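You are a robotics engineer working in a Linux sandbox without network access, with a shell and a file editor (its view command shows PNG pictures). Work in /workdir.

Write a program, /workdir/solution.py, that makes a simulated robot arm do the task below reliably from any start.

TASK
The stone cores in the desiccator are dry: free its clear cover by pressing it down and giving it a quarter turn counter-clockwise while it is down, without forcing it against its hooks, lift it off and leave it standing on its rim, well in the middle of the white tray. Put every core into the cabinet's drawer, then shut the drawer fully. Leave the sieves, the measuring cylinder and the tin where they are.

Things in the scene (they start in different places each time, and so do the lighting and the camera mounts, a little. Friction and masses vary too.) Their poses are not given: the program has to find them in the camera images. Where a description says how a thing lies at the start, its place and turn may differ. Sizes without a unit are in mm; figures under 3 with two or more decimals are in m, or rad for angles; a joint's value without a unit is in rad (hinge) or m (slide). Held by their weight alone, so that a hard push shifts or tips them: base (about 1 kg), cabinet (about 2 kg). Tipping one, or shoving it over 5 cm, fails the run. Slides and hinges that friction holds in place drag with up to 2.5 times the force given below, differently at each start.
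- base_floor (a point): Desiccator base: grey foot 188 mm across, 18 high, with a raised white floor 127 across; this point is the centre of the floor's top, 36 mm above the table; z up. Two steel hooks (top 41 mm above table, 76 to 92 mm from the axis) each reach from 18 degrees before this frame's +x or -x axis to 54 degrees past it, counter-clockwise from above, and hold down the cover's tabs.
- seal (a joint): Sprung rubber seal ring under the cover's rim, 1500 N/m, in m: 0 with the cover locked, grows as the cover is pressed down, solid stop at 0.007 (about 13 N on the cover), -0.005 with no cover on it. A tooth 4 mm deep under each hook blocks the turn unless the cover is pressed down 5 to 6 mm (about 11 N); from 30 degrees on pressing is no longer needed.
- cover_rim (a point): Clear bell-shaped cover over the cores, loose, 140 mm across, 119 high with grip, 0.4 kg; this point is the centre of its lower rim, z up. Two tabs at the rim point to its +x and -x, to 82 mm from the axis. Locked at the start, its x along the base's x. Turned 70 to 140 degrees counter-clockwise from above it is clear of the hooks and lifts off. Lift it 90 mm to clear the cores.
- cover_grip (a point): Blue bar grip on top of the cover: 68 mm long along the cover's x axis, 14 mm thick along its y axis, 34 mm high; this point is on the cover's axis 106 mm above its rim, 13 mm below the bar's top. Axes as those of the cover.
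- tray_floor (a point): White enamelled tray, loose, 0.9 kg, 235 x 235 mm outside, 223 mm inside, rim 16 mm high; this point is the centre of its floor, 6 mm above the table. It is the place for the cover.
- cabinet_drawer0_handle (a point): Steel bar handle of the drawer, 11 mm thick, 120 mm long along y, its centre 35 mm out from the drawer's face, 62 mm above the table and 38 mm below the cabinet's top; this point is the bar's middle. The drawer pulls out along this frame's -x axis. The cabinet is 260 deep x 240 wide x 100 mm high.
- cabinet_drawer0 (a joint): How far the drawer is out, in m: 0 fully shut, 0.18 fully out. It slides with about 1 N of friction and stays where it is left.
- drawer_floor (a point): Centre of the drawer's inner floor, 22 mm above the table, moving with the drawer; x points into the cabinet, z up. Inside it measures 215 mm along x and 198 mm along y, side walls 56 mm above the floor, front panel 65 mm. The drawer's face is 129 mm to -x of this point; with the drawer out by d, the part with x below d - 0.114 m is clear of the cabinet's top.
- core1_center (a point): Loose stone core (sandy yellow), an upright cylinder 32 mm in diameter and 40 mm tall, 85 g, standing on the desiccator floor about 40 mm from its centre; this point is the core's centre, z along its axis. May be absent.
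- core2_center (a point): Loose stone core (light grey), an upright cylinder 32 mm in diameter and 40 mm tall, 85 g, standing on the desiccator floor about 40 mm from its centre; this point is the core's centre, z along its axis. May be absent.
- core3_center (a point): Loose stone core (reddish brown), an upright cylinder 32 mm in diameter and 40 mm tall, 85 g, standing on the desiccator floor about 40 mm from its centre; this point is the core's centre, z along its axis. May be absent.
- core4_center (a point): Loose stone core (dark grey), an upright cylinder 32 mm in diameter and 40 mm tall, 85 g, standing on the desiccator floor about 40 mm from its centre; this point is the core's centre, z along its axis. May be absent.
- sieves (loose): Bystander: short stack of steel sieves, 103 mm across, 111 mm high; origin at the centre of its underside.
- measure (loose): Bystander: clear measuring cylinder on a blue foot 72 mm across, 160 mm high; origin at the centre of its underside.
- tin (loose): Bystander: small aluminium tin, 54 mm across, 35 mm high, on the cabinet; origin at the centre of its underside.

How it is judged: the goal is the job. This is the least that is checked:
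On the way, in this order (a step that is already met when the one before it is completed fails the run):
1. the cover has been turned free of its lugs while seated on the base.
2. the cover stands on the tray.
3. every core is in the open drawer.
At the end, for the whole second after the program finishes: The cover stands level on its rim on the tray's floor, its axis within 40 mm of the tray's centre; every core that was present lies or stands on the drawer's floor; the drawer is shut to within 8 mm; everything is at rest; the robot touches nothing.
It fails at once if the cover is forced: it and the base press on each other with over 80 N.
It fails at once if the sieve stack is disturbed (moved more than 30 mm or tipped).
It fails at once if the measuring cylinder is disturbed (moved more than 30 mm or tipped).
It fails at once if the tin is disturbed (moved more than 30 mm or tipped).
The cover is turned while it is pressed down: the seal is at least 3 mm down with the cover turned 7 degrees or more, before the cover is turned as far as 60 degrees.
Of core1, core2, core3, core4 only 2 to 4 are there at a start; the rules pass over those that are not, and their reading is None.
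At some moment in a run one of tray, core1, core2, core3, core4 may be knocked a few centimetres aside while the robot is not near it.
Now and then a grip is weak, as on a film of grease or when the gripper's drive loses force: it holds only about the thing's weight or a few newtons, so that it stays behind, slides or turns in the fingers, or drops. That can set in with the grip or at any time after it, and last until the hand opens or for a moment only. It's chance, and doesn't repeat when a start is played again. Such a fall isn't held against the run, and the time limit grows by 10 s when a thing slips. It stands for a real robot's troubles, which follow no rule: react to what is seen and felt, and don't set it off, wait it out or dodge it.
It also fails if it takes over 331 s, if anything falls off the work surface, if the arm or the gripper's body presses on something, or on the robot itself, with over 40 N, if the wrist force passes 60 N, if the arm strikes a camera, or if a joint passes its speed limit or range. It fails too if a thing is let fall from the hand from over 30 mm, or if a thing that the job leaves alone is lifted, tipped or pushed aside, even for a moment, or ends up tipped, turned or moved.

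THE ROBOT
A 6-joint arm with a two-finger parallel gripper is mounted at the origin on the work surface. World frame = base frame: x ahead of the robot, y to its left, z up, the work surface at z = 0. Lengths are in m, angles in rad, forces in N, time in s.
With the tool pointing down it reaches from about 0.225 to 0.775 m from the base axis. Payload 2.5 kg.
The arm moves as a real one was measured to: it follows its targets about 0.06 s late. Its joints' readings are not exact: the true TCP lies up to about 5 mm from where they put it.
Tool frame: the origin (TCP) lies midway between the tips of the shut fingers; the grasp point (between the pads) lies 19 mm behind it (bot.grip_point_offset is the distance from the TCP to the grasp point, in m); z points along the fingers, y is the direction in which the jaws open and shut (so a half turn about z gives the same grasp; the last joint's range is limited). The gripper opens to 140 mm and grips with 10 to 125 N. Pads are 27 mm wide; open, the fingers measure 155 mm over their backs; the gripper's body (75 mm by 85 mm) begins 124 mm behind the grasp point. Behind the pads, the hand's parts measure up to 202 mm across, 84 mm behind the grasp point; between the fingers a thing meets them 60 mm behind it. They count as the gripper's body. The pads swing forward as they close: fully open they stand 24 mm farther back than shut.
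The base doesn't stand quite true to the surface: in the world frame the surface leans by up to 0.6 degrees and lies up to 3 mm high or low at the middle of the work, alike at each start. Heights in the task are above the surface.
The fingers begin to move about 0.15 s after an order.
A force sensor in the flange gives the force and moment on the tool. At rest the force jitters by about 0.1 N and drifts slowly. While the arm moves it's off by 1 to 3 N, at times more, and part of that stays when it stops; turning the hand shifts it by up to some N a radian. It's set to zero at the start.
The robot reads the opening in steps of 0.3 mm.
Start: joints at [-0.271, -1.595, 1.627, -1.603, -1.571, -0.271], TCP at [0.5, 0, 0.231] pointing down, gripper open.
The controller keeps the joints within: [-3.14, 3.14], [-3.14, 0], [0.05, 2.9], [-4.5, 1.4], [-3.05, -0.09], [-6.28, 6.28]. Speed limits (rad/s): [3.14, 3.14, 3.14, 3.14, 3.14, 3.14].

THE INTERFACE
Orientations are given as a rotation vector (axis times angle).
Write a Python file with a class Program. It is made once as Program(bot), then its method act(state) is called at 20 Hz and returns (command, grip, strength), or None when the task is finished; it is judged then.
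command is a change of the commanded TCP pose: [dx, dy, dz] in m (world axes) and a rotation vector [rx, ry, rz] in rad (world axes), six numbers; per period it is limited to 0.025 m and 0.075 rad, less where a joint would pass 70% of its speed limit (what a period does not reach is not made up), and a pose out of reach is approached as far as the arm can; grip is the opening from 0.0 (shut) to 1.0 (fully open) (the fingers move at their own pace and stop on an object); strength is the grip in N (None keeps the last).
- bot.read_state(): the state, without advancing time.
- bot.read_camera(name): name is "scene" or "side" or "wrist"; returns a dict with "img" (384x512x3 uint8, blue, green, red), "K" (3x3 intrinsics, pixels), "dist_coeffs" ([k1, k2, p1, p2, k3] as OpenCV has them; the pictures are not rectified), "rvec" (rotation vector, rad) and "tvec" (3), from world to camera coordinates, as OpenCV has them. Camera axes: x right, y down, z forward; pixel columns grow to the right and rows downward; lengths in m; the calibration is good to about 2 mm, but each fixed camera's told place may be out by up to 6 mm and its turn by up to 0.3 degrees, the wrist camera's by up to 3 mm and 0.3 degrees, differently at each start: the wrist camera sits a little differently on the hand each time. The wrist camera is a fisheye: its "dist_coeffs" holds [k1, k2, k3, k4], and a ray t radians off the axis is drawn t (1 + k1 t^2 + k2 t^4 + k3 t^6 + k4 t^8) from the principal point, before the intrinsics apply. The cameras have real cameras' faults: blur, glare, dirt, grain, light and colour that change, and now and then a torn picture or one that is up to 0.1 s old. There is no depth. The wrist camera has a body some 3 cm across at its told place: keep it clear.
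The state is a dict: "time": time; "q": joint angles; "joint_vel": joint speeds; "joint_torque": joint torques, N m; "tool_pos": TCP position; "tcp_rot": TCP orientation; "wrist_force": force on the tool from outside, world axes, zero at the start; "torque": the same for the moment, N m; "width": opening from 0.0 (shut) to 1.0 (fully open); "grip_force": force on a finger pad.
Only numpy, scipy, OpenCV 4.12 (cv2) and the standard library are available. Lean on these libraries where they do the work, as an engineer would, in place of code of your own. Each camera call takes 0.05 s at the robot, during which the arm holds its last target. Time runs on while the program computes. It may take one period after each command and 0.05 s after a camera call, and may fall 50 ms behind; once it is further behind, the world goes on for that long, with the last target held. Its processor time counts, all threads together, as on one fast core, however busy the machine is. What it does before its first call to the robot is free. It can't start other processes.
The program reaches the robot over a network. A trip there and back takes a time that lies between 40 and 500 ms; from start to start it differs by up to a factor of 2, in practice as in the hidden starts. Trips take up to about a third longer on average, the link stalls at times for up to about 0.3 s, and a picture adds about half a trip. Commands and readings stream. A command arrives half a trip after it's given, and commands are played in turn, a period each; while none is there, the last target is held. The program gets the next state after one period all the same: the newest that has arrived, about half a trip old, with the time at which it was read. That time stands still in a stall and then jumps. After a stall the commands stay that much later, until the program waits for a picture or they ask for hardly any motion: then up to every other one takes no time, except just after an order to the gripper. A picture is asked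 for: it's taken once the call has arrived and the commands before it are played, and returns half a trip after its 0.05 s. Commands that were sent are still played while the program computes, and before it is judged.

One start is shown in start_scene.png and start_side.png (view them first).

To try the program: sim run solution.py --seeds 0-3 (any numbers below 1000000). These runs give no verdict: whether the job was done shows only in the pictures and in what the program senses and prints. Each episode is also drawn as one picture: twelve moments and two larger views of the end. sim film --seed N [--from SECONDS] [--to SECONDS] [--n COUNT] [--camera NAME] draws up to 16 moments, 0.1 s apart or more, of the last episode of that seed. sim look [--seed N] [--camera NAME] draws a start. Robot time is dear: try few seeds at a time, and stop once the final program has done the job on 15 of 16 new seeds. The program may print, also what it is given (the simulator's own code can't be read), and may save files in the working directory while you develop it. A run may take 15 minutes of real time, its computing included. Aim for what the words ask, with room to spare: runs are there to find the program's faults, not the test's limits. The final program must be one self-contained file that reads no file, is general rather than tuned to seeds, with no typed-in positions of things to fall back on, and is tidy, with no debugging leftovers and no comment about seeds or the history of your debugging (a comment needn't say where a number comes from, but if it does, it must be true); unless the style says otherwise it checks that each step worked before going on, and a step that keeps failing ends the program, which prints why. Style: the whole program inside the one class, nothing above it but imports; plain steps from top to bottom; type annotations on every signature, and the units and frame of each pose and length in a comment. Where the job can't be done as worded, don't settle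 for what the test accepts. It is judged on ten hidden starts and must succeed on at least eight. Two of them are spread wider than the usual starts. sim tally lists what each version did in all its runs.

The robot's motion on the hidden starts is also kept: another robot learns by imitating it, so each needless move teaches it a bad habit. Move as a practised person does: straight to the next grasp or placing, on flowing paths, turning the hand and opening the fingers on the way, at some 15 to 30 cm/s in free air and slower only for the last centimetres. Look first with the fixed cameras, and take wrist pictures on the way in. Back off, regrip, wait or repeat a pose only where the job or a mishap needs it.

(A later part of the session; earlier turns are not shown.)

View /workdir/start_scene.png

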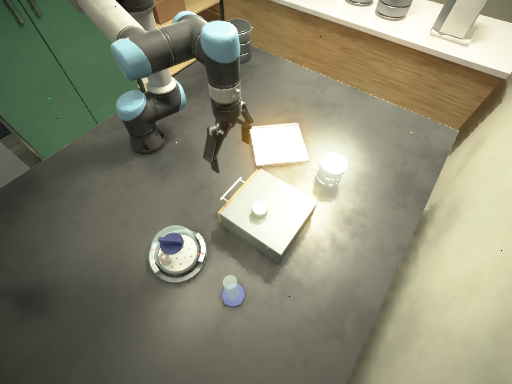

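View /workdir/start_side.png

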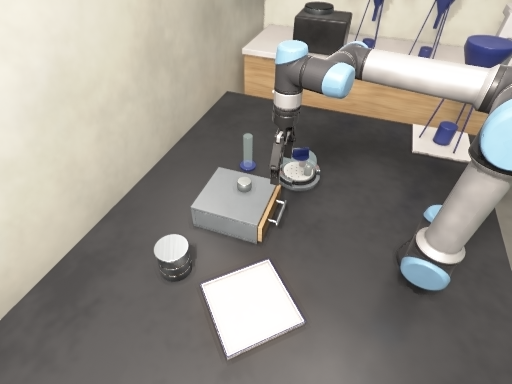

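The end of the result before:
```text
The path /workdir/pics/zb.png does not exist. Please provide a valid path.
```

```bash
cd /workdir; cp sc/r14.pkl sc/r11.pkl data/; python3 rep.py 14 t; cp pics/z.png pics/z7.png;  python3 rep.py 11 x 4.6 6.6; cat > scv.py <<'E'
import pickle,cv2,numpy as np
for nm,ss in (('a',(11,21,27)),('b',(3,6))):
  rows=[]
  for s in ss:
    d=pickle.load(open('sc/r%d.pkl'%s,'rb')); P=[p for p in d['pics'] if p[1]=='_job']
    ims=[p[2]['img'] for p in P[1:4]+P[6:]]
    while len(ims)<8: ims.append(ims[0]*0)
    rows+= [np.hstack(ims[:4]),np.hstack(ims[4:8])]; print(s,d['ev'])
  cv2.imwrite('pics/z%s.png'%nm,np.vstack(rows))
E
python3 scv.py
```

View /workdir/pics/z.png

View /workdir/pics/z7.png

View /workdir/pics/za.png

View /workdir/pics/zb.png

```text
EV 0.7 out None | 2.8 turn -2 | 6.3 turn 25 | 9.6 turn 22 | 13.0 turn 72 | 14.2 turn 94 | 21.8 out None | 22.6 out None | 23.3 out None | 24.1 out None | 24.9 out None
touch [(434.5, -357.0, -4.2), (389.0, 273.0, 2.6)]
scores survey:0.54 survey:0.81 survey:0.61 survey:0.69 survey:0.68 survey:0.88 see_handle:0.65 grip_cover:0.72 grip_cover:0.65 see_turn:0.42 disc_ahead:0.46 see_turn:0.27 grip_cover:0.70 grip_cover:0.61 see_turn:0.50 disc_ahead:0.48 see_turn:0.44 disc_ahead:0.53 see_turn:0.47 see_tray:0.62 disc_ahead:0.54 carry_cover:0.46 see_tray:0.65 see_handle:0.59 see_handle:0.61 see_handle:0.60 see_handle:0.60 see_handle:0.61
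 0.00  35 cover_to_tray/grip_cover/move                              [ 443.5 -353.   179. ]   69 Fz -2.5..1.6 lat 1.0 w 55.9
 2.42   2 cover_to_tray/grip_cover/look/hold                         [ 443.5 -353.   179. ]   69 Fz -0.6..-0.2 lat 0.9 w 55.9
 2.52  16 cover_to_tray/grip_cover/unlock/move                       [ 440.  -360.5  118. ]   71 Fz -1.2..1.4 lat 0.4 w 55.9
 3.56  20 cover_to_tray/grip_cover/unlock/press                      [ 440.  -360.5  102.2]   71 Fz -0.9..10.1 lat 5.5 w 55.9
 4.55  29 cover_to_tray/grip_cover/unlock                            [ 440.2 -359.9  108.6]  143 Fz -11.2..10.6 lat 14.0 w 12.1
 6.00   2 cover_to_tray/grip_cover/unlock/look/hold                  [ 440.2 -359.9  108.6]  143 Fz -8.6..-8.3 lat 2.0 w 12.1
 6.11   6 cover_to_tray/grip_cover/unlock/hold                       [ 440.2 -359.9  108.6]  143 Fz -8.5..-8.0 lat 1.3 w 12.1
 6.63  53 cover_to_tray/grip_cover/move                              [ 440.  -360.5  179. ]    8 Fz -4.0..1.2 lat 0.3 w 55.9
 9.28   2 cover_to_tray/grip_cover/look/hold                         [ 440.  -360.5  179. ]    8 Fz -0.6..0.6 lat 0.0 w 55.9
 9.37  16 cover_to_tray/grip_cover/unlock/move                       [ 434.5 -357.   118. ]    5 Fz -2.2..0.8 lat 0.2 w 55.9
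10.40  23 cover_to_tray/grip_cover/unlock/press                      [ 434.5 -357.   102. ]    5 Fz -1.0..12.0 lat 9.5 w 55.9
11.55  23 cover_to_tray/grip_cover/unlock                            [ 434.5 -357.4  108.2]   55 Fz 3.6..11.4 lat 9.3 w 12.1
12.70   2 cover_to_tray/grip_cover/unlock/look/hold                  [ 434.5 -357.4  108.2]   55 Fz 4.7..4.7 lat 0.8 w 12.1
12.81  16 cover_to_tray/grip_cover/unlock/move                       [ 434.5 -357.4  108.2]   80 Fz 3.4..5.3 lat 5.1 w 12.1
13.82   2 cover_to_tray/grip_cover/unlock/look/hold                  [ 434.5 -357.4  108.2]   80 Fz 3.6..5.0 lat 3.2 w 12.1
13.93  65 cover_to_tray/carry_cover/move                             [398. 270. 151.]   91 Fz -8.0..5.0 lat 6.5 w 12.1
17.41   2 cover_to_tray/carry_cover/look/hold                        [398. 270. 151.]   91 Fz -4.8..-4.7 lat 0.2 w 12.1
17.50  16 cover_to_tray/carry_cover/move                             [389.  273.   96.8]   91 Fz -6.6..-2.5 lat 0.3 w 12.1
18.53  10 cover_to_tray/carry_cover/feel                             [389.  273.   93.6]   91 Fz -5.4..1.6 lat 1.3 w 12.1
19.02   2 cover_to_tray/carry_cover/hold                             [389.  273.   93.6]   91 Fz 5.8..15.8 lat 6.4 w 12.1
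19.13   2 cover_to_tray/carry_cover/look/hold                        [389.  273.   93.6]   91 Fz -1.7..17.0 lat 6.9 w 12.1
19.23  40 open_drawer/look_at_drawer/move                            [526.   19.9 130. ]    1 Fz -3.0..1.8 lat 1.2 w 40.0
21.46   2 open_drawer/look_at_drawer/look/hold                       [526.   19.9 130. ]    1 Fz -1.4..-1.0 lat 0.6 w 40.0
21.55   9 open_drawer/look_at_drawer/move                            [527.   19.2 130. ]    2 Fz -0.7..0.2 lat 0.2 w 40.0
22.24   2 open_drawer/look_at_drawer/look/hold                       [527.   19.2 130. ]    2 Fz -0.4..-0.0 lat 0.1 w 40.0
22.33   9 open_drawer/look_at_drawer/move                            [527.   19.9 130. ]    1 Fz -0.2..0.4 lat 0.1 w 40.0
23.02   2 open_drawer/look_at_drawer/look/hold                       [527.   19.9 130. ]    1 Fz -0.0..0.1 lat 0.1 w 40.0
23.12   9 open_drawer/look_at_drawer/move                            [527.   20.9 130. ]    1 Fz 0.1..0.6 lat 0.1 w 40.0
23.80   2 open_drawer/look_at_drawer/look/hold                       [527.   20.9 130. ]    1 Fz -0.0..0.2 lat 0.1 w 40.0
23.89   9 open_drawer/look_at_drawer/move                            [527.   19.2 130. ]    2 Fz -0.2..0.8 lat 0.1 w 40.0
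24.57   2 open_drawer/look_at_drawer/look/hold                       [527.   19.2 130. ]    2 Fz -0.0..0.1 lat 0.1 w 40.0
24.68   1                                                            [527.   19.2 130. ]    2 Fz -0.1..-0.1 lat 0.0 w 40.0
EV 0.9 out 2.0 | 2.9 turn 2 | 6.9 turn 19 | 8.9 turn 17 | 12.6 turn 64 | 13.9 turn 96 | 28.4 cores 1
touch [(405.0, 295.5, 0.7), (440.0, -417.0, -1.8)]
scores survey:0.42 survey:0.76 survey:0.58 survey:0.50 survey:0.53 survey:0.75 see_handle:0.83 grip_cover:0.68 grip_cover:0.58 see_turn:0.55 disc_ahead:0.57 see_turn:0.38 grip_cover:0.76 grip_cover:0.57 see_turn:0.57 disc_ahead:0.53 see_turn:0.50 disc_ahead:0.57 see_turn:0.45 see_tray:0.49 disc_ahead:0.58 carry_cover:0.54 see_tray:0.55 look_at_cores:0.80
rip_cover/unlock/press 4.60 [404.5 299.  107.9] 13 [404.4 299.  112.9] [0.6 0.  0.7] [ 0.2 -0.2 -0.2] 55.9 0.0
rip_cover/unlock/press 4.65 [404.5 299.  107.5] 13 [404.5 299.  112.5] [ 1.  -0.4  0.8] [ 0.1 -0.1 -0.1] 55.9 0.0
rip_cover/unlock/press 4.71 [404.5 299.  106.8] 13 [404.5 299.  111.6] [ 0.4 -1.   4.6] [-1.4  0.9 -0.2] 55.9 2.5
rip_cover/unlock/press 4.76 [404.5 299.  106.6] 13 [404.6 299.  110.8] [-0.5 -0.5  5.4] [-2.5  4.3 -0.1] 55.9 2.5
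rip_cover/unlock/press 4.81 [404.5 299.  106.5] 13 [404.6 299.  109.9] [-0.9 -0.3  6.8] [-2.9  5.3 -0. ] 55.9 3.1
rip_cover/unlock/press 4.86 [404.5 299.  106.6] 13 [404.7 299.  109.1] [-1.3 -0.9  8.5] [-3.4  6.  -0.1] 55.9 3.7
rip_cover/unlock/press 4.91 [404.5 299.  106.5] 13 [404.7 299.1 108.5] [-1.7 -0.6  8.8] [-3.9  7.  -0. ] 55.9 4.1
tray/grip_cover/unlock 4.95 [404.5 299.  106.5] 13 [404.7 299.1 108.2] [-1.8 -1.5  9.1] [-4.4  8.1 -0.1] 55.9 4.4
tray/grip_cover/unlock 5.01 [404.5 299.  106.5] 13 [404.7 299.1 107.6] [-2.6 -1.6 10.1] [-4.7  8.9  0. ] 55.9 4.8
tray/grip_cover/unlock 5.05 [404.5 299.  107.2] 16 [404.7 299.1 107.3] [-2.2 -1.5 10.3] [-4.9  8.9 -0.1] 55.9 5.0
tray/grip_cover/unlock 5.11 [404.5 299.  107.8] 20 [404.7 299.1 107.1] [-2.9 -1.7 11. ] [-5.1  9.5  0.1] 55.9 5.1
tray/grip_cover/unlock 5.15 [404.5 299.  108.5] 24 [404.7 299.1 107.2] [-2.8 -1.4 11. ] [-5.2  9.8  0.1] 55.9 5.1
tray/grip_cover/unlock 5.19 [404.5 299.  108.5] 27 [404.7 299.1 107.2] [-2.7 -1.7 11.1] [-5.3 10.2 -0.1] 55.9 5.1
tray/grip_cover/unlock 5.26 [404.5 299.  108.5] 31 [404.7 299.1 107.1] [-2.8 -1.9 10.9] [-5.3  9.9 -0.1] 55.9 5.1
tray/grip_cover/unlock 5.31 [404.5 299.  110. ] 35 [404.7 299.1 107.2] [-3.4 -1.6 10.6] [-5.5  9.1 -3.7] 55.9 5.2
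tray/grip_cover/unlock 5.35 [404.5 299.  111.4] 39 [404.8 299.7 107.6] [-2.7  9.9  9.9] [31.5  6.6 -2.8] 50.1 8.3
tray/grip_cover/unlock 5.41 [404.5 299.  112.9] 42 [405.3 299.4 108.6] [ 1.1 -1.2 11.3] [-0.7 -3.7 -6.8] 37.0 28.7
tray/grip_cover/unlock 5.45 [404.5 299.  112.9] 46 [405.3 299.3 109.1] [ 3.  -0.7 11. ] [-0.1 -5.6 -7.4] 27.1 40.7
tray/grip_cover/unlock 5.51 [404.5 299.  112.9] 50 [405.3 299.3 109.5] [ 1.3  1.2 10.3] [ 0.9 -1.3 -5.1] 16.7 52.4
tray/grip_cover/unlock 5.56 [404.5 299.  112.9] 53 [405.2 299.2 109.6] [ 1.7 -0.5  9.9] [-1.  -3.1 -2.3] 12.6 59.6
tray/grip_cover/unlock 5.61 [404.5 299.  112.9] 57 [405.2 299.2 110.4] [ 0.6 -0.2  6.4] [-0.2 -1.6 -6.6] 12.1 65.5
tray/grip_cover/unlock 5.66 [404.5 299.  112.9] 61 [404.3 298.9 110.9] [  1.4  -0.4 -15.4] [-2. -3. -0.] 12.1 58.1
tray/grip_cover/unlock 5.71 [404.5 299.  112.9] 65 [403.7 298.6 111.5] [ -0.4  -1.7 -14.5] [-1.5  2.2  0.3] 12.1 57.9
tray/grip_cover/unlock 5.76 [404.5 299.  112.9] 68 [403.6 298.7 111.8] [  1.5  -2.  -14.2] [ 0.5 -0.2 -0.3] 12.1 58.0
tray/grip_cover/unlock 5.81 [404.5 299.  112.9] 72 [403.7 298.7 111.8] [  2.2  -1.1 -14.7] [ 1.7 -1.8 -0.3] 12.1 58.0
tray/grip_cover/unlock 5.86 [404.5 299.  112.9] 76 [403.6 298.7 111.7] [  2.1  -1.2 -13.1] [-0.  -0.2 -0.2] 12.1 57.9
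tray/grip_cover/unlock 5.91 [404.6 299.  112.9] 80 [403.6 298.6 111.7] [  2.9   1.9 -14.2] [ 0.7 -0.6 -0.1] 12.1 57.9
tray/grip_cover/unlock 5.95 [404.6 299.  112.9] 83 [403.6 298.6 111.7] [  2.9  -0.1 -14.6] [ 1.  -0.8 -0.2] 12.1 57.9
tray/grip_cover/unlock 6.01 [404.6 299.  112.9] 85 [403.6 298.6 111.7] [  2.2   0.7 -15.1] [ 0.4 -0.7 -0. ] 12.1 57.9
tray/grip_cover/unlock 6.05 [404.6 299.  112.9] 85 [403.6 298.6 111.7] [  1.7  -0.2 -14.7] [ 0.6 -0.5 -0.1] 12.1 57.9
tray/grip_cover/unlock 6.11 [404.6 299.  112.9] 85 [403.6 298.6 111.7] [  0.8   0.8 -13.5] [ 0.2 -0.7 -0.2] 12.1 58.0
tray/grip_cover/unlock 6.15 [404.6 299.  112.9] 85 [403.6 298.6 111.7] [  2.6   1.  -12.6] [ 0.3 -0.7 -0.3] 12.1 58.0
tray/grip_cover/unlock 6.21 [404.6 299.  112.9] 85 [403.6 298.6 111.7] [  2.2   1.5 -13.1] [ 0.1 -0.7 -0.3] 12.1 58.0
tray/grip_cover/unlock 6.26 [404.6 299.  112.9] 85 [403.6 298.6 111.7] [  2.5   0.9 -14.3] [-0.  -0.9  0.7] 12.1 57.9
tray/grip_cover/unlock 6.31 [404.6 299.  112.9] 85 [403.7 298.6 111.7] [  1.5   1.1 -14.2] [ 0.5 -0.9  0.4] 12.1 57.9
tray/grip_cover/unlock 6.35 [404.6 299.  112.9] 85 [403.7 298.6 111.7] [  2.    0.3 -14.3] [ 0.1 -0.6 -0.2] 12.1 58.0
cover/unlock/look/hold 6.41 [404.6 299.  112.9] 85 [403.6 298.6 111.7] [  2.2   0.8 -13.6] [ 0.  -0.6 -0.4] 12.1 58.0
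cover/unlock/look/hold 6.46 [404.6 299.  112.9] 85 [403.7 298.6 111.7] [  2.3   0.8 -13.8] [ 0.1 -0.6 -0.4] 12.1 58.0
grip_cover/unlock/hold 6.50 [404.6 299.  112.9] 85 [403.7 298.6 111.7] [  2.2   1.  -13.9] [-0.  -0.6 -0.5] 12.1 58.0
11 [(0.9333, 'out 2.0'), (2.9417, 'turn 2'), (6.8667, 'turn 19'), (8.8833, 'turn 17'), (12.6083, 'turn 64'), (13.95, 'turn 96'), (28.375, 'cores 1')]
21 [(0.7167, 'out 6.0'), (2.4583, 'turn -2'), (5.9083, 'turn 100'), (19.075, 'cores 4')]
27 [(0.7, 'out 9.0'), (2.5417, 'turn 3'), (6.1083, 'turn 27'), (8.1667, 'turn 19'), (11.6, 'turn 74'), (12.6917, 'turn 74'), (13.775, 'turn 97'), (25.6, 'cores 4')]
3 [(0.7167, 'out 7.0'), (2.9167, 'turn -2'), (6.4917, 'turn 88'), (18.975, 'cores 4')]
6 [(0.6333, 'out 0.0'), (2.4833, 'turn 4'), (5.8917, 'turn 86'), (18.7083, 'cores 3')]
```

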